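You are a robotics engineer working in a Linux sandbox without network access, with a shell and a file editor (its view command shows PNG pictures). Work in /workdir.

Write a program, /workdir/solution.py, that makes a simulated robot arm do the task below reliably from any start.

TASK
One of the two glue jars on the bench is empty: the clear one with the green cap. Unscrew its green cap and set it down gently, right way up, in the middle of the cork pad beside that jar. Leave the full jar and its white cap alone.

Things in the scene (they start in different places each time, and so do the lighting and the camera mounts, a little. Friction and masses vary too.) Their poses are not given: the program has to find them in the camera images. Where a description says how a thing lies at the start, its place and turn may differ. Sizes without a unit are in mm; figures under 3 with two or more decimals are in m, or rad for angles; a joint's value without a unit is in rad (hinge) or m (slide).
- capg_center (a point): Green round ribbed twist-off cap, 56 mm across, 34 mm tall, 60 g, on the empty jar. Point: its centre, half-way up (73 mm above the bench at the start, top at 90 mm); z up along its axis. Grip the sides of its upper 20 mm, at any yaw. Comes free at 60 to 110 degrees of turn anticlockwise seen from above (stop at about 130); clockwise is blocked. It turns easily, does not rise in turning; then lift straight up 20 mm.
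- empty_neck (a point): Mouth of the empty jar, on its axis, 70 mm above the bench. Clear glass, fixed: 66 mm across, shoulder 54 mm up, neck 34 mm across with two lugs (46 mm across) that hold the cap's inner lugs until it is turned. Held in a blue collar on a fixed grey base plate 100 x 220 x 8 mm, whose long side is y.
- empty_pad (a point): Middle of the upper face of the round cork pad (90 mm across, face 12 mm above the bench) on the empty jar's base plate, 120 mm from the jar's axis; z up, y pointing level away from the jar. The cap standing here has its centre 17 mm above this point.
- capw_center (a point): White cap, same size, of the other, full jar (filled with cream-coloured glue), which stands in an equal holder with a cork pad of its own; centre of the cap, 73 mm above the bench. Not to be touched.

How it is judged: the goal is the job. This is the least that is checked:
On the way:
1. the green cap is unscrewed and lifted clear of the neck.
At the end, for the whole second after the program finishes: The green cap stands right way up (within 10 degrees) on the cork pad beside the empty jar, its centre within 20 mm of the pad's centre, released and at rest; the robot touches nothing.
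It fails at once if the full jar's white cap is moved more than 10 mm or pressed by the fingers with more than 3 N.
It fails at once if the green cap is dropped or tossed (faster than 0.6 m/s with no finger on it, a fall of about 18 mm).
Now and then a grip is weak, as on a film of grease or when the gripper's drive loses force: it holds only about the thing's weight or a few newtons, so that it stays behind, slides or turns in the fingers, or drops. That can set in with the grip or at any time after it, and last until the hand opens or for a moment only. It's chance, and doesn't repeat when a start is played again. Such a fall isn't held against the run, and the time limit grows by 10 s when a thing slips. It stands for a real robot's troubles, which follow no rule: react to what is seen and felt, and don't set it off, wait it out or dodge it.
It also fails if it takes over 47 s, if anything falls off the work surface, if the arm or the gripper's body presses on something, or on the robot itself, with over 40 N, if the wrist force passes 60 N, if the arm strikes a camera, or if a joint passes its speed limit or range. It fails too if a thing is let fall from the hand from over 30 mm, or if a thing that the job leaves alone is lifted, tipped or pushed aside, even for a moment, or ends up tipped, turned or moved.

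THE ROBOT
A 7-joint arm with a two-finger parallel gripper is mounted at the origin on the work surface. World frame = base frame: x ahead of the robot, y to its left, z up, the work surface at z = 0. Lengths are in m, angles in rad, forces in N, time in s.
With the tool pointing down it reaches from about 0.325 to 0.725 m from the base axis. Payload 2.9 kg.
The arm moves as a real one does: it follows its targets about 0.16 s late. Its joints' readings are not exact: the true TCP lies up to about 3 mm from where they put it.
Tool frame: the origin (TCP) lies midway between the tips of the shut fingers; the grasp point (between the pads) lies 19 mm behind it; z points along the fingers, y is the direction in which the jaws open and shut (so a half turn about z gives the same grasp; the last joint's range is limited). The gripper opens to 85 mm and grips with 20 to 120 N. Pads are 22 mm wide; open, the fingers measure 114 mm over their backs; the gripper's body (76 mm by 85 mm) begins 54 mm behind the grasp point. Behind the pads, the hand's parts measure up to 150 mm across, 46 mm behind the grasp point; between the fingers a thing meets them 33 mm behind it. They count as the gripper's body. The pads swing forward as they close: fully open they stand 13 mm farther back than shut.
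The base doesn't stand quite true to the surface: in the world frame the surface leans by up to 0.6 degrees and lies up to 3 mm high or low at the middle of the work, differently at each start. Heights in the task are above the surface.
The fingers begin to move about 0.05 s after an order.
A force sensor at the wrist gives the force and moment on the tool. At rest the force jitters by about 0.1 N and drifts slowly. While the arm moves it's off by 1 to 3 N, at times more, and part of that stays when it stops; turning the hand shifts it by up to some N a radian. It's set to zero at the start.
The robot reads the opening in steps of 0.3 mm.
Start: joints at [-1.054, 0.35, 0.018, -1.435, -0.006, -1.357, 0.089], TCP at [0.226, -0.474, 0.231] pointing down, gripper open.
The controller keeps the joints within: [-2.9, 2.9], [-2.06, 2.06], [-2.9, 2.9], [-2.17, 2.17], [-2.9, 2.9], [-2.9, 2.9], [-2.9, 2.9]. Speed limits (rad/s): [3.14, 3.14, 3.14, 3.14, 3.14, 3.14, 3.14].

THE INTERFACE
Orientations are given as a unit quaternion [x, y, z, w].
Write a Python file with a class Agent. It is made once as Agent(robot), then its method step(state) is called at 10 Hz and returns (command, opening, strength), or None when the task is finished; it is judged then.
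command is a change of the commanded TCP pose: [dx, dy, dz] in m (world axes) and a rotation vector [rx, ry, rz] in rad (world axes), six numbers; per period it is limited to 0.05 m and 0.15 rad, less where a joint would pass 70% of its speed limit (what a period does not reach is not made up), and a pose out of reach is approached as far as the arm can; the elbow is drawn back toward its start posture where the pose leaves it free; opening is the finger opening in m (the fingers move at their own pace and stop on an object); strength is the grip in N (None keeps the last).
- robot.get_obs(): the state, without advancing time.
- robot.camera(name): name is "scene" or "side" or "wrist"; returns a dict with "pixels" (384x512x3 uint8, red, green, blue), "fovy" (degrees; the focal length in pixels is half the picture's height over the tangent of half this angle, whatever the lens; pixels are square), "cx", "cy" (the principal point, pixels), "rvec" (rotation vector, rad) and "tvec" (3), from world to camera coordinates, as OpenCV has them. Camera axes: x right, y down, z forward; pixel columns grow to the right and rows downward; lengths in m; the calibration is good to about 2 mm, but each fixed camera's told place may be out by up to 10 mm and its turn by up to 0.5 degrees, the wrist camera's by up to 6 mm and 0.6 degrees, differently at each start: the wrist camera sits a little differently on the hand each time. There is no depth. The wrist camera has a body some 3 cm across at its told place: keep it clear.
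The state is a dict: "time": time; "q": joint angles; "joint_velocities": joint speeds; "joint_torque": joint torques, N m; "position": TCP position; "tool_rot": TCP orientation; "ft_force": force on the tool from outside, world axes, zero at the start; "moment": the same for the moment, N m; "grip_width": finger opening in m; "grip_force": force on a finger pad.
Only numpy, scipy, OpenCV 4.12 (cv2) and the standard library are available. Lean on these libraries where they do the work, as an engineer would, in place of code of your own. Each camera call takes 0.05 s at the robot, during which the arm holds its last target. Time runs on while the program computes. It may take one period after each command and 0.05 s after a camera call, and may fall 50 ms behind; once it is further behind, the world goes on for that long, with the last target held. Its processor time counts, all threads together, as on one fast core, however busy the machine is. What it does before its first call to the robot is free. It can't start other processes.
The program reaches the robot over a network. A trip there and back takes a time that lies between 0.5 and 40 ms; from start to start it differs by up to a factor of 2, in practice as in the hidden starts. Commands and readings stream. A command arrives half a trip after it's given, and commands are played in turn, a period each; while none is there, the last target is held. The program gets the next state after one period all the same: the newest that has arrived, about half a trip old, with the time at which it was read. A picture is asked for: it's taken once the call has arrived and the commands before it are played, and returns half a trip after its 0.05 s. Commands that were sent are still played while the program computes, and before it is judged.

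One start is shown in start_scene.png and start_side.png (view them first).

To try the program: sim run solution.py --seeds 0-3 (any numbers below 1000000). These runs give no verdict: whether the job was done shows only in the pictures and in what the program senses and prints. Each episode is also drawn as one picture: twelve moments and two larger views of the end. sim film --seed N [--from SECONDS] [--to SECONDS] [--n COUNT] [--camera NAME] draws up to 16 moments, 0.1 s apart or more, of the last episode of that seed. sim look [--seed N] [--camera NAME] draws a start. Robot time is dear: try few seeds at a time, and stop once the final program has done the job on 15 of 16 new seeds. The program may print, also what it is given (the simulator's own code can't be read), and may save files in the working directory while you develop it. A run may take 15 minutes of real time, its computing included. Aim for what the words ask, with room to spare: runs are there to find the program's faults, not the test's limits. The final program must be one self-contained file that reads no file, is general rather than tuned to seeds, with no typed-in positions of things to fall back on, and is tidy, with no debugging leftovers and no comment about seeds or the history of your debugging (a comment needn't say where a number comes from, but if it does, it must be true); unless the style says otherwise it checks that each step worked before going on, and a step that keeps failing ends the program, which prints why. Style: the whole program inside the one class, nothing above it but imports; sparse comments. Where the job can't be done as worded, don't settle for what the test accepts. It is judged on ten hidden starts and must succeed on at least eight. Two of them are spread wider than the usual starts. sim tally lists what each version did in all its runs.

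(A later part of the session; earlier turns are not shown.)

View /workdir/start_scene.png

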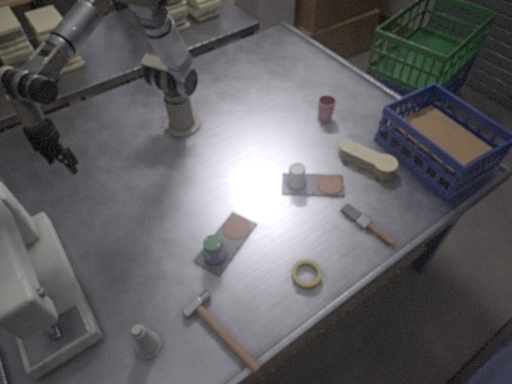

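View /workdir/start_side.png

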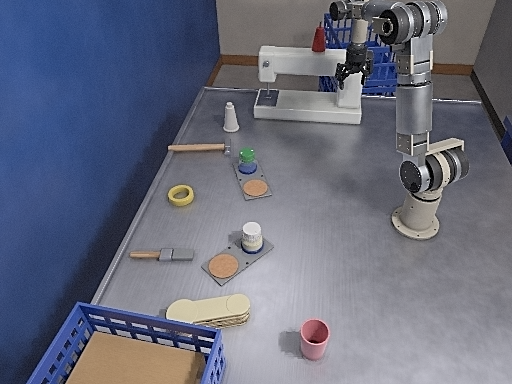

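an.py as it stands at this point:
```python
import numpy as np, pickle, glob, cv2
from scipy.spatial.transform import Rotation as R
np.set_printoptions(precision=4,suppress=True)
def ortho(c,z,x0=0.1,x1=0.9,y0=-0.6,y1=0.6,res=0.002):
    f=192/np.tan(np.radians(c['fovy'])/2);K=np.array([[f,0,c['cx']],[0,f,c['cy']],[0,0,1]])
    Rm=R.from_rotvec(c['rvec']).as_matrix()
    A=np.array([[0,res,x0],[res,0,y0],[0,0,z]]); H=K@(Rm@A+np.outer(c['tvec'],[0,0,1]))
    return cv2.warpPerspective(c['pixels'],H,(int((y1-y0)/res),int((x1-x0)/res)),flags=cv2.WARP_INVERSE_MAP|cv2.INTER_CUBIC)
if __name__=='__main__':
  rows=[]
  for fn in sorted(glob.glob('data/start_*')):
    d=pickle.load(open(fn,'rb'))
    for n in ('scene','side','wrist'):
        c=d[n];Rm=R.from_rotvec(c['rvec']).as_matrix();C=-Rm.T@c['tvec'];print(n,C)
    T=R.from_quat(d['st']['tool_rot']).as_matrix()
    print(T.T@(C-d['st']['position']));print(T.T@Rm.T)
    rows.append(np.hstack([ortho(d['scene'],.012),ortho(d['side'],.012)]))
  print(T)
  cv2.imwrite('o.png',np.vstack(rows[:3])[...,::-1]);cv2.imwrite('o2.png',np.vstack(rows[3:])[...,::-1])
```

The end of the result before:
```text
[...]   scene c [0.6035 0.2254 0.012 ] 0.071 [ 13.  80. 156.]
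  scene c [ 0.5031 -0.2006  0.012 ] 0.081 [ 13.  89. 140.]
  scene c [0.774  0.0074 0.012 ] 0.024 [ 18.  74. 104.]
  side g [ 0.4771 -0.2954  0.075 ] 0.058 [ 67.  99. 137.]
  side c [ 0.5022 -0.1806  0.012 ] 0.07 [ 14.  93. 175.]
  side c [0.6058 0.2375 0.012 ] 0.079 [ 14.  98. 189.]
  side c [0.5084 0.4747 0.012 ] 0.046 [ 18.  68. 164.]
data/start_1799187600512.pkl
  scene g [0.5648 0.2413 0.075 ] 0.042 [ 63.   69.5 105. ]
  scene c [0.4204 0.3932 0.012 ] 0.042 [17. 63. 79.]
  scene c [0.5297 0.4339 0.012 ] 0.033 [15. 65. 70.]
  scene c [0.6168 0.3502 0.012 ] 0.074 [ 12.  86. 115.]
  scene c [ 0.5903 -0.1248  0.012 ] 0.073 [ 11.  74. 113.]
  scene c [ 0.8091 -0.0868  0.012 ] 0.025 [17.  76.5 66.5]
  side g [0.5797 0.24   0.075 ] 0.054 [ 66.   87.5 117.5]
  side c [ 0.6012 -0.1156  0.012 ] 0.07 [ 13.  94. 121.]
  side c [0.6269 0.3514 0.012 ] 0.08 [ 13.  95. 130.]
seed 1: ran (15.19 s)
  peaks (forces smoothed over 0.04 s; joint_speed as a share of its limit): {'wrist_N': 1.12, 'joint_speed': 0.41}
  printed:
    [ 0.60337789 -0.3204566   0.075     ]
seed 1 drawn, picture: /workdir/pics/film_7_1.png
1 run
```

```bash
cd /workdir; cat > an3.py <<'E'
from an import *
log,pics=pickle.load(open(sorted(glob.glob('data/p2_*'))[-1],'rb'))
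for st,p,q in log: print('%.2f'%st['time'],p,(st['position']-p)*1000,np.degrees((R.from_quat(st['tool_rot'])*R.from_quat(q).inv()).as_rotvec()).round(2),st['ft_force'].round(2),st['moment'].round(3),st['q'].round(2))
im=[c['pixels'] for c,_ in pics];im.append(im[0]*0)
cv2.imwrite('o.png',np.vstack([np.hstack(im[:3]),np.hstack(im[3:6])])[...,::-1])
E
python3 an3.py
```

View /workdir/o.png

View /workdir/pics/film_7_1.png

```text
0.00 [ 0.2264 -0.4742  0.2285] [0. 0. 0.] [0. 0. 0.] [0. 0. 0.] [ 0.005 -0.012  0.003] [-1.06  0.35  0.02 -1.43 -0.01 -1.36  0.09]
0.16 [ 0.2273 -0.4737  0.2284] [-0.8857 -0.5443  0.0822] [-0.01 -0.   -0.37] [0.1  0.27 0.05] [ 0.01  -0.011 -0.006] [-1.06  0.35  0.02 -1.43 -0.01 -1.36  0.09]
0.26 [ 0.23   -0.4721  0.2284] [-3.5915 -2.0674  0.137 ] [-0.01  0.01 -1.28] [-0.14  0.06 -0.21] [-0.005  0.001 -0.003] [-1.06  0.35  0.02 -1.43 -0.01 -1.36  0.09]
0.36 [ 0.2345 -0.4696  0.2283] [-7.1344 -4.2024  0.3318] [-0.05  0.06 -2.46] [ 0.15  0.09 -0.38] [-0.011 -0.016  0.005] [-1.06  0.35  0.02 -1.43 -0.01 -1.36  0.08]
0.46 [ 0.2408 -0.466   0.2281] [-9.8259 -6.4129  1.9331] [-0.2  -0.01 -3.62] [-0.27  0.03  0.05] [ 0.006  0.005 -0.   ] [-1.05  0.35  0.03 -1.43 -0.01 -1.36  0.06]
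0.56 [ 0.2487 -0.4616  0.228 ] [-11.4518  -8.2341   3.7816] [-0.36 -0.14 -4.69] [0.61 0.16 0.75] [-0.022 -0.005 -0.009] [-1.04  0.35  0.03 -1.44 -0.01 -1.36  0.04]
0.66 [ 0.2582 -0.4562  0.2277] [-13.9853  -8.9227   3.9934] [-0.31 -0.13 -5.75] [ 0.33  0.29 -0.43] [-0.003 -0.004  0.008] [-1.04  0.34  0.04 -1.44 -0.02 -1.36  0.01]
0.76 [ 0.2692 -0.4499  0.2275] [-16.6513 -10.1419   4.1306] [-0.27 -0.12 -6.82] [-0.09  0.7  -1.01] [ 0.023  0.006 -0.006] [-1.03  0.34  0.06 -1.44 -0.02 -1.36 -0.03]
0.86 [ 0.2816 -0.4429  0.2272] [-18.9913 -11.6074   4.1946] [-0.27 -0.15 -7.83] [-0.47  0.2  -0.54] [ 0.004 -0.004 -0.002] [-1.02  0.34  0.07 -1.45 -0.02 -1.36 -0.07]
0.96 [ 0.2953 -0.4351  0.2269] [-21.2535 -12.9368   4.2773] [-0.26 -0.17 -8.76] [ 0.69  0.08 -0.6 ] [ 0.006 -0.001  0.004] [-1.    0.34  0.09 -1.45 -0.03 -1.35 -0.13]
1.06 [ 0.3102 -0.4267  0.2266] [-23.3362 -14.1702   4.3097] [-0.24 -0.19 -9.6 ] [-0.7  -0.26  0.4 ] [0.001 0.001 0.011] [-0.99  0.34  0.11 -1.45 -0.04 -1.35 -0.19]
1.16 [ 0.326  -0.4177  0.2262] [-25.1478 -15.2673   4.4053] [ -0.22  -0.22 -10.34] [-0.6  -0.31 -1.1 ] [ 0.005 -0.004  0.006] [-0.98  0.34  0.13 -1.45 -0.04 -1.35 -0.25]
1.26 [ 0.3428 -0.4082  0.2258] [-26.8483 -16.07     4.772 ] [ -0.24  -0.28 -10.96] [ 0.27  0.82 -0.29] [-0.002 -0.009  0.009] [-0.96  0.34  0.15 -1.45 -0.05 -1.35 -0.32]
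1.36 [ 0.3602 -0.3983  0.2255] [-28.7131 -16.2322   5.2023] [ -0.28  -0.33 -11.46] [0.65 0.34 0.35] [ 0.011 -0.005  0.007] [-0.94  0.34  0.17 -1.45 -0.06 -1.35 -0.4 ]
1.46 [ 0.3781 -0.3882  0.2251] [-30.5971 -15.9012   5.5068] [ -0.26  -0.31 -11.82] [ 0.64  1.46 -0.84] [ 0.023 -0.007  0.001] [-0.92  0.34  0.2  -1.45 -0.07 -1.36 -0.48]
1.56 [ 0.3964 -0.3778  0.2246] [-31.6239 -16.3063   5.7407] [ -0.24  -0.31 -12.07] [-0.04  0.65  0.11] [ 0.02  -0.006  0.015] [-0.9   0.34  0.22 -1.44 -0.08 -1.36 -0.56]
1.66 [ 0.4149 -0.3673  0.2242] [-32.1909 -16.6219   5.8674] [ -0.22  -0.32 -12.2 ] [-0.15  1.58 -0.67] [ 0.014 -0.006  0.009] [-0.88  0.35  0.25 -1.43 -0.09 -1.36 -0.64]
1.76 [ 0.4334 -0.3568  0.2238] [-32.6512 -16.9662   5.8893] [ -0.19  -0.31 -12.31] [-0.43  0.39 -0.08] [0.018 0.003 0.003] [-0.86  0.36  0.27 -1.42 -0.1  -1.37 -0.73]
1.86 [ 0.4517 -0.3465  0.2234] [-33.5307 -17.8706   5.9559] [ -0.21  -0.27 -12.41] [0.2  1.21 1.9 ] [ 0.045 -0.016  0.007] [-0.84  0.38  0.29 -1.4  -0.11 -1.38 -0.82]
1.96 [ 0.4696 -0.3363  0.223 ] [-34.9401 -19.4289   5.969 ] [ -0.26  -0.18 -12.49] [-0.07  0.16 -0.23] [-0.035  0.01   0.007] [-0.82  0.39  0.31 -1.38 -0.12 -1.38 -0.91]
2.06 [ 0.487  -0.3264  0.2226] [-33.8704 -18.8407   5.946 ] [ -0.22  -0.18 -12.16] [-0.48  0.88 -0.04] [ 0.027 -0.003 -0.005] [-0.8   0.41  0.34 -1.36 -0.14 -1.39 -0.99]
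2.16 [ 0.5037 -0.3169  0.2222] [-32.7778 -18.3069   5.9114] [ -0.2   -0.17 -11.75] [ 0.88  1.35 -0.66] [ 0.009 -0.009  0.019] [-0.78  0.43  0.36 -1.33 -0.15 -1.4  -1.08]
2.26 [ 0.5196 -0.3079  0.2219] [-31.441  -17.6619   5.9242] [ -0.18  -0.15 -11.22] [ 1.34  1.54 -0.13] [ 0.015 -0.008  0.015] [-0.76  0.45  0.38 -1.31 -0.17 -1.41 -1.16]
2.36 [ 0.5345 -0.2995  0.2215] [-29.8267 -16.8879   5.924 ] [ -0.17  -0.14 -10.59] [0.19 0.89 0.35] [ 0.006 -0.016  0.004] [-0.74  0.47  0.4  -1.28 -0.18 -1.42 -1.25]
2.46 [ 0.5482 -0.2918  0.2212] [-27.9445 -15.9076   5.9046] [-0.16 -0.12 -9.85] [ 0.12  0.61 -0.2 ] [ 0.014 -0.019  0.002] [-0.72  0.49  0.42 -1.25 -0.2  -1.44 -1.33]
2.56 [ 0.5606 -0.2847  0.221 ] [-25.8456 -14.794    5.8429] [-0.15 -0.1  -9.02] [ 0.3   1.5  -0.79] [ 0.022 -0.007  0.01 ] [-0.7   0.51  0.43 -1.22 -0.21 -1.45 -1.4 ]
2.66 [ 0.5716 -0.2785  0.2207] [-23.5226 -13.5194   5.8429] [-0.14 -0.09 -8.09] [0.37 0.81 0.88] [ 0.008 -0.003  0.003] [-0.68  0.53  0.45 -1.19 -0.22 -1.46 -1.47]
2.76 [ 0.5811 -0.2731  0.2205] [-21.0332 -12.1323   5.791 ] [-0.13 -0.07 -7.09] [-0.24  0.54  1.05] [ 0.022 -0.031  0.009] [-0.67  0.55  0.46 -1.16 -0.24 -1.48 -1.53]
2.86 [ 0.589  -0.2686  0.2203] [-18.3813 -10.6281   5.734 ] [-0.13 -0.06 -6.02] [ 0.61  0.99 -0.47] [ 0.034 -0.018  0.007] [-0.65  0.57  0.46 -1.13 -0.25 -1.49 -1.59]
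2.96 [ 0.5953 -0.2651  0.2202] [-15.5298  -8.9721   5.6894] [-0.13 -0.05 -4.88] [-0.69  0.48  0.08] [ 0.025 -0.026  0.008] [-0.63  0.59  0.47 -1.11 -0.25 -1.5  -1.64]
3.06 [ 0.5998 -0.2625  0.2201] [-12.5295  -7.0827   5.6143] [-0.12 -0.04 -3.67] [-0.06  0.38 -0.33] [ 0.018 -0.016 -0.007] [-0.62  0.6   0.47 -1.09 -0.26 -1.51 -1.69]
3.16 [ 0.6025 -0.261   0.22  ] [-8.8956 -4.3184  5.5949] [-0.05 -0.08 -2.35] [ 0.53  0.35 -0.1 ] [-0.005 -0.004  0.013] [-0.6   0.61  0.47 -1.07 -0.26 -1.51 -1.72]
3.26 [ 0.6034 -0.2605  0.22  ] [-4.5707 -0.8798  5.3288] [ 0.02 -0.12 -1.06] [ 0.53  1.06 -0.33] [ 0.023 -0.027  0.007] [-0.59  0.62  0.46 -1.05 -0.26 -1.52 -1.74]
3.36 [ 0.6034 -0.2605  0.22  ] [-1.1945  1.5579  4.5446] [-0.07 -0.06 -0.03] [-0.51  0.91 -0.18] [ 0.027 -0.019  0.01 ] [-0.58  0.63  0.46 -1.04 -0.26 -1.52 -1.76]
3.46 [ 0.6034 -0.2605  0.22  ] [0.6114 3.3686 3.8929] [-0.02 -0.05  0.44] [0.28 1.47 0.21] [ 0.054 -0.032  0.   ] [-0.57  0.63  0.45 -1.04 -0.26 -1.52 -1.77]
3.56 [ 0.6034 -0.2605  0.22  ] [0.1081 1.3714 3.4034] [ 0.05 -0.02  0.3 ] [ 0.09  0.88 -0.33] [0.01  0.006 0.   ] [-0.56  0.63  0.43 -1.03 -0.25 -1.52 -1.77]
3.66 [ 0.6034 -0.2605  0.22  ] [-0.7184 -0.6337  3.081 ] [ 0.13 -0.01  0.09] [ 0.01  0.81 -0.45] [0.02  0.001 0.01 ] [-0.56  0.64  0.42 -1.03 -0.24 -1.52 -1.77]
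3.76 [ 0.6034 -0.2605  0.22  ] [-1.6232 -2.6019  2.9552] [ 0.18 -0.   -0.12] [ 0.22  1.04 -0.55] [0.014 0.001 0.006] [-0.56  0.64  0.41 -1.03 -0.24 -1.52 -1.78]
3.86 [ 0.6034 -0.2605  0.22  ] [-2.3176 -4.0836  2.8907] [ 0.18  0.02 -0.28] [-0.32  0.46 -0.36] [-0.034  0.01   0.006] [-0.55  0.64  0.4  -1.02 -0.23 -1.52 -1.78]
3.96 [ 0.6034 -0.2605  0.22  ] [-1.4676 -1.7931  2.8301] [ 0.25  0.02 -0.09] [-0.18  1.   -0.35] [ 0.011 -0.006  0.014] [-0.55  0.64  0.39 -1.02 -0.22 -1.52 -1.79]
4.06 [ 0.6034 -0.2605  0.22  ] [-0.8748 -0.2443  2.806 ] [0.26 0.03 0.05] [ 0.07  1.08 -0.08] [ 0.018 -0.004  0.019] [-0.54  0.64  0.38 -1.02 -0.22 -1.52 -1.79]
4.22 [ 0.6034 -0.2615  0.2184] [-0.6372  1.6054  4.3647] [0.27 0.06 0.12] [ 0.04  0.86 -0.23] [ 0.008 -0.004  0.001] [-0.53  0.64  0.37 -1.01 -0.21 -1.52 -1.79]
4.33 [ 0.6034 -0.2645  0.2136] [-0.2757  4.111   8.1383] [0.26 0.   0.14] [-0.13  0.96  0.12] [ 0.019 -0.005  0.008] [-0.53  0.64  0.36 -1.01 -0.21 -1.52 -1.8 ]
4.42 [ 0.6034 -0.2692  0.2061] [ 0.4615  7.2364 12.9398] [ 0.24 -0.08  0.18] [-0.22  0.43  0.39] [0.005 0.013 0.011] [-0.52  0.65  0.35 -1.01 -0.2  -1.51 -1.8 ]
4.53 [ 0.6034 -0.2755  0.1962] [ 2.1351 10.6065 18.3144] [ 0.2  -0.28  0.26] [0.58 1.06 0.22] [0.018 0.011 0.007] [-0.52  0.65  0.34 -1.01 -0.2  -1.5  -1.81]
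4.62 [ 0.6034 -0.2827  0.1848] [ 3.4544 14.1779 22.2632] [ 0.16 -0.38  0.41] [0.7  0.66 0.55] [ 0.007 -0.007  0.025] [-0.52  0.66  0.33 -1.02 -0.2  -1.48 -1.82]
4.72 [ 0.6034 -0.2905  0.1725] [ 3.8093 17.8707 23.4629] [ 0.27 -0.27  0.62] [0.06 1.17 0.48] [0.042 0.012 0.011] [-0.52  0.67  0.32 -1.03 -0.19 -1.47 -1.83]
4.83 [ 0.6034 -0.2982  0.1602] [ 3.4704 18.3172 23.7075] [ 0.36 -0.23  0.59] [ 0.31  1.45 -0.2 ] [ 0.048 -0.017  0.015] [-0.53  0.69  0.31 -1.03 -0.19 -1.45 -1.84]
4.92 [ 0.6034 -0.3055  0.1487] [ 1.5533 14.9827 22.8672] [ 0.27 -0.11  0.3 ] [-0.24  0.92 -0.58] [ 0.023 -0.011  0.004] [-0.54  0.7   0.3  -1.04 -0.19 -1.42 -1.85]
5.03 [ 0.6034 -0.3117  0.1389] [-0.5516 10.3464 20.9005] [ 0.18 -0.02 -0.03] [-0.05  0.36  0.05] [ 0.018 -0.011  0.012] [-0.54  0.72  0.29 -1.04 -0.19 -1.41 -1.86]
5.12 [ 0.6034 -0.3164  0.1314] [-2.3763  5.1851 17.7445] [ 0.22 -0.02 -0.35] [0.39 0.53 0.19] [ 0.014 -0.011  0.006] [-0.56  0.73  0.28 -1.05 -0.18 -1.39 -1.88]
5.22 [ 0.6034 -0.3194  0.1266] [-2.7962  2.0369 13.697 ] [ 0.19 -0.   -0.39] [ 0.1   1.12 -0.14] [-0.002 -0.014  0.014] [-0.56  0.74  0.27 -1.05 -0.18 -1.37 -1.88]
5.33 [ 0.6034 -0.3205  0.125 ] [-1.2927  2.0926  8.756 ] [ 0.29 -0.04 -0.13] [-0.3   0.83  0.04] [ 0.033 -0.023  0.012] [-0.56  0.75  0.27 -1.05 -0.18 -1.36 -1.89]
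5.42 [ 0.6034 -0.3205  0.125 ] [-1.3332  0.2795  4.8739] [ 0.3  -0.02 -0.08] [-0.01  0.56 -0.41] [ 0.012 -0.026  0.007] [-0.56  0.76  0.26 -1.05 -0.18 -1.36 -1.9 ]
5.53 [ 0.6034 -0.3205  0.125 ] [-2.2936 -1.4855  3.0244] [ 0.25  0.07 -0.14] [-0.66 -0.37  0.25] [-0.073  0.06   0.003] [-0.56  0.76  0.25 -1.05 -0.17 -1.36 -1.9 ]
5.62 [ 0.6034 -0.3205  0.125 ] [-2.0238 -0.4359  2.0676] [ 0.3   0.11 -0.02] [-0.35  0.9   0.02] [ 0.009 -0.022  0.007] [-0.55  0.76  0.25 -1.05 -0.17 -1.35 -1.9 ]
5.72 [ 0.6034 -0.3205  0.125 ] [-1.4323  1.3047  1.4448] [0.38 0.13 0.13] [-0.24  0.77 -0.06] [0.014 0.002 0.008] [-0.55  0.76  0.25 -1.05 -0.17 -1.35 -1.9 ]
5.83 [ 0.6034 -0.3205  0.125 ] [-0.2175  3.1055  1.3186] [0.48 0.07 0.3 ] [-0.22  0.58 -0.09] [ 0.009 -0.006  0.017] [-0.55  0.77  0.24 -1.05 -0.17 -1.35 -1.91]
5.92 [ 0.6034 -0.3205  0.125 ] [1.0563 4.033  1.9288] [ 0.46 -0.03  0.4 ] [-0.34  1.02 -0.18] [ 0.015 -0.008  0.018] [-0.54  0.77  0.24 -1.04 -0.16 -1.35 -1.91]
6.03 [ 0.6034 -0.3205  0.125 ] [1.3063 3.8939 2.2921] [ 0.38 -0.05  0.4 ] [-0.26  0.76 -0.11] [ 0.033 -0.008  0.011] [-0.54  0.77  0.24 -1.04 -0.16 -1.35 -1.91]
6.12 [ 0.6034 -0.3205  0.125 ] [1.0726 3.1049 2.4897] [ 0.33 -0.05  0.34] [-0.09  0.97 -0.09] [ 0.025 -0.003  0.015] [-0.54  0.77  0.23 -1.04 -0.16 -1.35 -1.91]
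6.29 [ 0.6034 -0.3205  0.125 ] [0.1997 1.1909 2.6681] [ 0.28 -0.05  0.81] [-0.24  0.9  -0.14] [ 0.005 -0.007  0.011] [-0.54  0.77  0.22 -1.04 -0.15 -1.35 -1.91]
6.39 [ 0.6034 -0.3205  0.125 ] [-0.4257 -0.031   2.7192] [ 0.27 -0.05  2.29] [-0.4   1.02  0.02] [0.016 0.004 0.013] [-0.53  0.77  0.22 -1.04 -0.15 -1.35 -1.91]
6.49 [ 0.6034 -0.3205  0.125 ] [-1.1393 -1.3681  2.7711] [ 0.24 -0.05  4.1 ] [-0.01  0.03 -0.37] [-0.018  0.027  0.002] [-0.53  0.77  0.21 -1.03 -0.14 -1.35 -1.88]
6.59 [ 0.6034 -0.3205  0.125 ] [-0.831  -0.8348  2.7706] [ 0.26 -0.08  6.16] [ 0.09  0.85 -0.16] [ 0.016 -0.006  0.001] [-0.53  0.77  0.2  -1.03 -0.14 -1.35 -1.85]
6.69 [ 0.6034 -0.3205  0.125 ] [-0.6718 -0.5854  2.6898] [ 0.25 -0.1   8.08] [-0.42  0.36  0.55] [ 0.01  -0.002  0.016] [-0.52  0.77  0.18 -1.03 -0.13 -1.35 -1.79]
6.79 [ 0.6034 -0.3205  0.125 ] [-0.6479 -0.5951  2.7295] [ 0.24 -0.13  9.76] [-0.17  0.8  -0.54] [ 0.002 -0.009  0.003] [-0.51  0.77  0.17 -1.02 -0.11 -1.35 -1.71]
6.89 [ 0.6034 -0.3205  0.125 ] [-0.6359 -0.5087  2.6775] [ 0.23 -0.15 11.14] [ 0.17  0.35 -0.29] [0.016 0.006 0.006] [-0.5   0.78  0.15 -1.02 -0.1  -1.35 -1.62]
6.99 [ 0.6034 -0.3205  0.125 ] [-0.6195 -0.4694  2.6573] [ 0.21 -0.18 12.16] [ 0.24  0.68 -0.07] [ 0.007 -0.007  0.01 ] [-0.49  0.78  0.12 -1.01 -0.08 -1.35 -1.51]
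7.09 [ 0.6034 -0.3205  0.125 ] [-0.6146 -0.4332  2.6294] [ 0.19 -0.2  12.78] [-0.02  0.94 -0.07] [ 0.016 -0.009 -0.003] [-0.47  0.78  0.1  -1.01 -0.07 -1.35 -1.4 ]
7.19 [ 0.6034 -0.3205  0.125 ] [-0.5623 -0.3949  2.6789] [ 0.16 -0.22 12.97] [-0.1   1.01 -0.3 ] [ 0.001 -0.019 -0.002] [-0.46  0.79  0.08 -1.   -0.05 -1.35 -1.27]
7.29 [ 0.6034 -0.3205  0.125 ] [-0.5209 -0.3197  2.6445] [ 0.14 -0.24 12.73] [ 0.18 -0.14 -0.19] [ 0.015 -0.002  0.003] [-0.45  0.79  0.05 -1.   -0.03 -1.35 -1.15]
7.39 [ 0.6034 -0.3205  0.125 ] [-0.4485 -0.3367  2.6256] [ 0.1  -0.26 12.05] [-0.07  0.07 -0.17] [0.013 0.004 0.007] [-0.44  0.79  0.03 -0.99 -0.02 -1.35 -1.02]
7.49 [ 0.6034 -0.3205  0.125 ] [-0.3368 -0.2884  2.6381] [ 0.07 -0.28 11.  ] [0.34 0.48 0.53] [ 0.007 -0.012  0.012] [-0.43  0.8   0.01 -0.99 -0.   -1.35 -0.9 ]
7.59 [ 0.6034 -0.3205  0.125 ] [-0.2293 -0.3569  2.6701] [ 0.03 -0.3   9.77] [ 0.12  0.54 -0.27] [ 0.007 -0.001  0.025] [-0.42  0.8  -0.01 -0.98  0.01 -1.35 -0.78]
7.69 [ 0.6034 -0.3205  0.125 ] [-0.0877 -0.3249  2.6352] [-0.   -0.32  8.22] [0.2  0.12 0.04] [ 0.002 -0.003  0.011] [-0.41  0.8  -0.02 -0.98  0.02 -1.35 -0.68]
7.79 [ 0.6034 -0.3205  0.125 ] [ 0.0479 -0.3288  2.6444] [-0.03 -0.34  6.39] [-0.03  0.14  0.57] [ 0.019 -0.007 -0.001] [-0.41  0.81 -0.03 -0.98  0.03 -1.35 -0.6 ]
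7.89 [ 0.6034 -0.3205  0.125 ] [ 0.1063 -0.3339  2.6426] [-0.05 -0.35  4.36] [ 0.38  0.53 -0.21] [-0.003 -0.023  0.007] [-0.41  0.81 -0.04 -0.98  0.03 -1.35 -0.53]
7.99 [ 0.6034 -0.3205  0.125 ] [ 0.092  -0.3482  2.6461] [-0.05 -0.35  2.17] [0.43 0.52 0.61] [-0.005  0.001  0.007] [-0.4   0.81 -0.04 -0.98  0.03 -1.35 -0.48]
8.09 [ 0.6034 -0.3205  0.125 ] [ 0.0976 -0.3599  2.6461] [-0.05 -0.35  0.59] [0.25 0.55 0.22] [ 0.008 -0.014  0.013] [-0.4   0.81 -0.04 -0.98  0.03 -1.35 -0.45]
8.19 [ 0.6034 -0.3205  0.125 ] [0.5079 0.2114 2.5374] [ 0.02 -0.38 -0.01] [0.22 0.62 0.04] [-0.003  0.014  0.001] [-0.4   0.81 -0.04 -0.98  0.03 -1.35 -0.44]
8.29 [ 0.6034 -0.3205  0.125 ] [1.4759 1.2216 2.1975] [ 0.02 -0.37 -0.02] [0.08 0.65 0.38] [ 0.016 -0.014 -0.002] [-0.41  0.81 -0.04 -0.98  0.03 -1.35 -0.44]
8.39 [ 0.6034 -0.3205  0.125 ] [2.0237 1.346  1.8754] [-0.01 -0.34  0.04] [0.3  0.43 0.18] [ 0.022 -0.016  0.016] [-0.41  0.81 -0.03 -0.98  0.02 -1.35 -0.43]
8.49 [ 0.6034 -0.3205  0.125 ] [1.5648 1.0925 0.8547] [ 0.   -0.23  0.06] [ 0.54  0.54 -0.07] [-0.001 -0.033  0.007] [-0.41  0.81 -0.02 -0.98  0.02 -1.35 -0.43]
8.59 [ 0.6034 -0.3205  0.125 ] [0.4924 0.8507 0.0124] [ 0.05 -0.1   0.05] [ 0.2   0.63 -0.18] [ 0.02   0.004 -0.003] [-0.42  0.81 -0.02 -0.98  0.01 -1.35 -0.43]
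8.69 [ 0.6034 -0.3205  0.125 ] [-0.0792  0.2066  1.0442] [ 0.02 -0.14  0.01] [ 0.17  0.43 -0.06] [ 0.004 -0.008  0.03 ] [-0.42  0.8  -0.01 -0.98  0.01 -1.35 -0.43]
8.79 [ 0.6034 -0.3205  0.125 ] [-0.3553  0.0695  1.9015] [-0.01 -0.16  0.02] [0.36 0.67 0.01] [0.005 0.001 0.012] [-0.42  0.8  -0.   -0.99  0.   -1.35 -0.43]
8.96 [ 0.6034 -0.3205  0.125 ] [-0.2663  0.3266  2.5686] [-0.03 -0.21  0.68] [0.11 0.56 0.  ] [ 0.001 -0.012  0.01 ] [-0.43  0.8   0.   -0.99 -0.   -1.35 -0.42]
9.06 [ 0.6034 -0.3205  0.125 ] [-0.1576  0.3973  2.7049] [-0.04 -0.23  2.26] [ 0.47  0.45 -0.14] [ 0.005 -0.014  0.026] [-0.43  0.8   0.01 -0.99 -0.   -1.35 -0.41]
9.16 [ 0.6034 -0.3205  0.125 ] [-0.1004  0.4721  2.7632] [-0.05 -0.24  4.23] [0.37 0.33 0.32] [0.012 0.002 0.007] [-0.43  0.8   0.01 -0.99 -0.   -1.35 -0.39]
9.26 [ 0.6034 -0.3205  0.125 ] [-0.1409  0.3796  2.788 ] [-0.07 -0.24  6.32] [0.7  0.96 0.09] [ 0.031 -0.02   0.02 ] [-0.43  0.8   0.01 -0.99 -0.   -1.35 -0.35]
9.36 [ 0.6034 -0.3205  0.125 ] [-1.0545 -0.7523  3.2425] [-0.24 -0.15  8.27] [0.28 0.02 0.12] [ 0.007 -0.021  0.015] [-0.42  0.8  -0.   -0.99 -0.   -1.35 -0.29]
9.46 [ 0.6034 -0.3205  0.125 ] [-1.7993 -0.7474  3.6977] [-0.26 -0.14  9.92] [ 0.28  0.78 -0.41] [ 0.005 -0.013  0.019] [-0.42  0.8  -0.01 -0.99  0.   -1.35 -0.21]
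9.56 [ 0.6034 -0.3205  0.125 ] [-2.492  -0.4921  4.3745] [-0.28 -0.14 11.28] [ 0.42  0.99 -0.08] [0.019 0.018 0.004] [-0.41  0.8  -0.02 -0.99  0.01 -1.35 -0.11]
9.66 [ 0.6034 -0.3205  0.125 ] [-1.9398 -0.8267  6.3452] [-0.42 -0.31 12.31] [ 0.56 -0.12  0.36] [-0.004 -0.011  0.014] [-0.41  0.8  -0.04 -0.99  0.03 -1.35 -0.  ]
9.76 [ 0.6034 -0.3205  0.125 ] [-1.6154 -0.967   6.5789] [-0.48 -0.37 12.99] [0.4  0.24 0.39] [ 0.01  -0.003  0.02 ] [-0.4   0.8  -0.06 -0.98  0.04 -1.35  0.11]
9.86 [ 0.6034 -0.3205  0.125 ] [-1.4782 -1.0064  6.6169] [-0.51 -0.37 13.28] [0.52 0.05 0.07] [0.02  0.016 0.006] [-0.39  0.81 -0.07 -0.98  0.05 -1.35  0.24]
9.96 [ 0.6034 -0.3205  0.125 ] [-1.4792 -0.9759  6.5944] [-0.51 -0.34 13.18] [ 0.02  0.17 -0.42] [0.014 0.009 0.011] [-0.38  0.81 -0.09 -0.97  0.06 -1.35  0.37]
10.06 [ 0.6034 -0.3205  0.125 ] [-1.5169 -0.9659  6.5463] [-0.52 -0.31 12.67] [0.82 0.57 0.33] [ 0.011 -0.002  0.005] [-0.37  0.81 -0.11 -0.97  0.07 -1.35  0.49]
10.16 [ 0.6034 -0.3205  0.125 ] [-1.4966 -0.9513  6.5259] [-0.52 -0.29 11.79] [0.08 0.03 0.48] [ 0.017 -0.018  0.004] [-0.37  0.82 -0.12 -0.96  0.08 -1.36  0.62]
10.26 [ 0.6034 -0.3205  0.125 ] [-1.5191 -0.9506  6.5046] [-0.51 -0.26 10.54] [ 0.64 -0.07  0.65] [ 0.005 -0.009  0.007] [-0.36  0.82 -0.13 -0.96  0.09 -1.36  0.73]
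10.36 [ 0.6034 -0.3205  0.125 ] [-1.5037 -0.9457  6.5137] [-0.5  -0.24  8.98] [0.67 0.02 0.23] [ 0.019 -0.009 -0.007] [-0.36  0.82 -0.14 -0.96  0.1  -1.36  0.83]
10.46 [ 0.6034 -0.3205  0.125 ] [-1.5046 -0.9172  6.4937] [-0.5  -0.23  7.16] [0.44 0.22 0.29] [0.015 0.001 0.001] [-0.36  0.82 -0.15 -0.96  0.1  -1.36  0.92]
10.56 [ 0.6034 -0.3205  0.125 ] [-1.495  -0.9076  6.483 ] [-0.49 -0.22  5.12] [ 0.05 -0.15 -0.53] [ 0.002  0.007 -0.004] [-0.36  0.83 -0.15 -0.95  0.11 -1.36  0.99]
10.66 [ 0.6034 -0.3205  0.125 ] [-1.5417 -0.9448  6.5138] [-0.48 -0.22  2.88] [ 0.   -0.01  0.03] [ 0.011 -0.015 -0.009] [-0.36  0.83 -0.15 -0.95  0.11 -1.36  1.04]
10.76 [ 0.6034 -0.3205  0.125 ] [-1.0138 -0.1761  6.2494] [-0.38 -0.27  1.16] [-0.17  0.15 -0.24] [ 0.002 -0.015 -0.   ] [-0.36  0.83 -0.15 -0.95  0.11 -1.36  1.07]
10.86 [ 0.6034 -0.3205  0.125 ] [-0.4105  0.6943  5.6501] [-0.32 -0.21  0.5 ] [0.3  0.41 0.34] [ 0.016 -0.013  0.011] [-0.36  0.83 -0.14 -0.95  0.1  -1.36  1.09]
10.96 [ 0.6034 -0.3205  0.125 ] [0.095  0.7964 4.9216] [-0.32 -0.15  0.26] [0.31 0.32 0.26] [0.006 0.005 0.002] [-0.36  0.83 -0.13 -0.95  0.09 -1.36  1.1 ]
11.06 [ 0.6034 -0.3205  0.125 ] [0.5258 0.5725 4.2736] [-0.31 -0.11  0.17] [0.1  0.27 0.01] [0.005 0.001 0.007] [-0.37  0.83 -0.12 -0.95  0.08 -1.36  1.1 ]
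11.16 [ 0.6034 -0.3205  0.125 ] [0.8989 0.3516 3.6015] [-0.3  -0.06  0.14] [ 0.31  0.16 -0.32] [0.011 0.006 0.003] [-0.37  0.83 -0.11 -0.95  0.08 -1.36  1.11]
11.26 [ 0.6034 -0.3205  0.125 ] [1.1379 0.0983 2.8417] [-0.3  -0.01  0.13] [0.42 0.1  0.33] [-0.012 -0.016 -0.01 ] [-0.38  0.83 -0.1  -0.95  0.07 -1.36  1.11]
11.36 [ 0.6034 -0.3205  0.125 ] [0.2271 0.4406 0.8492] [-0.19  0.21  0.12] [ 0.4   0.28 -0.  ] [-0.002 -0.009  0.002] [-0.38  0.83 -0.09 -0.96  0.06 -1.36  1.11]
11.46 [ 0.6034 -0.3205  0.125 ] [-0.6112  0.6827 -0.5818] [-0.11  0.38  0.1 ] [ 0.21  0.02 -0.26] [ 0.011 -0.012  0.007] [-0.38  0.83 -0.08 -0.96  0.06 -1.36  1.12]
11.62 [ 0.6034 -0.3205  0.124 ] [-0.4676  0.5379  1.9993] [-0.18  0.24  0.1 ] [ 0.14 -0.04 -0.03] [ 0.013 -0.009 -0.014] [-0.39  0.82 -0.07 -0.97  0.05 -1.36  1.12]
11.72 [ 0.6034 -0.3205  0.1213] [-0.248   0.5227  4.9404] [-0.21  0.15  0.11] [ 0.11 -0.12  0.12] [ 0.023 -0.    -0.002] [-0.39  0.82 -0.06 -0.97  0.04 -1.36  1.12]
11.82 [ 0.6034 -0.3205  0.1173] [-0.1386  0.4835  7.7325] [-0.24  0.1   0.1 ] [0.13 0.05 0.15] [ 0.004 -0.011 -0.002] [-0.39  0.82 -0.06 -0.97  0.04 -1.35  1.13]
11.93 [ 0.6034 -0.3205  0.1125] [-0.1119  0.4848  9.7176] [-0.25  0.07  0.1 ] [ 0.3  -0.01  0.2 ] [ 0.014 -0.008  0.01 ] [-0.4   0.82 -0.05 -0.98  0.03 -1.35  1.13]
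12.03 [ 0.6034 -0.3205  0.1077] [ 0.0145  0.4712 11.2383] [-0.27  0.01  0.1 ] [ 0.58 -0.2   0.06] [ 0.004 -0.015 -0.002] [-0.4   0.82 -0.05 -0.99  0.03 -1.34  1.13]
12.12 [ 0.6034 -0.3205  0.1037] [ 0.1779  0.3718 11.9757] [-0.31 -0.08  0.1 ] [ 0.44  0.09 -0.17] [0.009 0.003 0.011] [-0.4   0.82 -0.04 -1.    0.02 -1.33  1.13]
12.22 [ 0.6034 -0.3205  0.101 ] [ 0.3874  0.2759 11.5878] [-0.35 -0.17  0.1 ] [-0.03  0.41  0.44] [ 0.013 -0.008 -0.005] [-0.41  0.82 -0.03 -1.    0.02 -1.32  1.14]
12.32 [ 0.6034 -0.3205  0.1   ] [0.5326 0.2885 9.9596] [-0.37 -0.23  0.11] [ 0.32 -0.06  0.01] [0.003 0.007 0.001] [-0.41  0.82 -0.03 -1.01  0.02 -1.31  1.14]
12.43 [ 0.6034 -0.3205  0.1   ] [0.4824 0.2282 7.4982] [-0.36 -0.2   0.1 ] [-0.01 -0.05  0.42] [0.01  0.    0.002] [-0.41  0.82 -0.02 -1.01  0.01 -1.31  1.14]
12.53 [ 0.6034 -0.3205  0.1   ] [0.2762 0.3743 5.3888] [-0.32 -0.1   0.11] [-0.05  0.19  0.45] [ 0.012  0.003 -0.004] [-0.41  0.82 -0.02 -1.02  0.01 -1.3   1.14]
12.62 [ 0.6034 -0.3205  0.1   ] [0.1456 0.387  4.186 ] [-0.29 -0.04  0.1 ] [0.06 0.32 0.34] [ 0.01  -0.001 -0.011] [-0.42  0.82 -0.01 -1.02  0.   -1.3   1.14]
12.72 [ 0.6034 -0.3205  0.1   ] [0.0345 0.4256 3.4315] [-0.27  0.01  0.11] [-0.1   0.14  0.44] [ 0.009 -0.005 -0.023] [-0.42  0.82 -0.01 -1.02 -0.   -1.3   1.15]
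12.82 [ 0.6034 -0.3205  0.1   ] [-0.0733  0.4839  2.6897] [-0.25  0.06  0.1 ] [-0.08  0.34  0.34] [ 0.007 -0.019  0.004] [-0.42  0.82 -0.   -1.02 -0.   -1.3   1.15]
12.93 [ 0.6034 -0.3205  0.1   ] [-0.1904  0.5167  2.029 ] [-0.23  0.11  0.1 ] [0.24 0.19 0.34] [ 0.02  -0.003 -0.005] [-0.42  0.82  0.   -1.02 -0.01 -1.3   1.15]
13.03 [ 0.6034 -0.3205  0.1   ] [-0.295   0.5992  1.3605] [-0.2   0.17  0.11] [-0.05  0.16  0.33] [ 0.017 -0.012 -0.005] [-0.43  0.82  0.01 -1.02 -0.01 -1.3   1.15]
13.12 [ 0.6034 -0.3205  0.1   ] [-0.381   0.6459  0.7484] [-0.18  0.21  0.11] [0.22 0.31 0.33] [0.007 0.004 0.   ] [-0.43  0.82  0.01 -1.02 -0.01 -1.3   1.15]
13.22 [ 0.6034 -0.3205  0.1   ] [-0.4717  0.706   0.1929] [-0.16  0.25  0.11] [0.15 0.07 0.2 ] [0.003 0.003 0.   ] [-0.43  0.82  0.02 -1.03 -0.02 -1.3   1.16]
13.32 [ 0.6034 -0.3205  0.1   ] [-0.5764  0.7281 -0.3699] [-0.14  0.29  0.11] [0.26 0.31 0.11] [ 0.003 -0.     0.002] [-0.43  0.82  0.02 -1.03 -0.02 -1.3   1.16]
13.43 [ 0.6034 -0.3205  0.1   ] [-0.6339  0.7783 -0.3117] [-0.13  0.3   0.11] [ 0.26  0.06 -0.05] [ 0.    -0.018 -0.001] [-0.43  0.82  0.03 -1.03 -0.02 -1.3   1.16]
13.53 [ 0.6034 -0.3205  0.1   ] [-0.4375  0.6367  0.9337] [-0.18  0.21  0.11] [0.25 0.24 0.01] [ 0.005 -0.002 -0.006] [-0.44  0.82  0.03 -1.03 -0.03 -1.3   1.16]
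13.62 [ 0.6034 -0.3205  0.1   ] [-0.2949  0.6108  1.8076] [-0.21  0.15  0.11] [-0.02  0.35  0.17] [ 0.036  0.003 -0.01 ] [-0.44  0.81  0.03 -1.03 -0.03 -1.3   1.16]
13.72 [ 0.6034 -0.3205  0.1   ] [-0.0715  0.5101  2.2858] [-0.24  0.08  0.11] [ 0.19  0.26 -0.08] [ 0.016 -0.01  -0.007] [-0.44  0.81  0.04 -1.03 -0.03 -1.3   1.16]
13.82 [ 0.6034 -0.3205  0.1   ] [-0.0385  0.4894  2.5716] [-0.25  0.06  0.11] [ 0.3   0.29 -0.28] [ 0.013 -0.012  0.01 ] [-0.44  0.81  0.04 -1.03 -0.04 -1.3   1.16]
```

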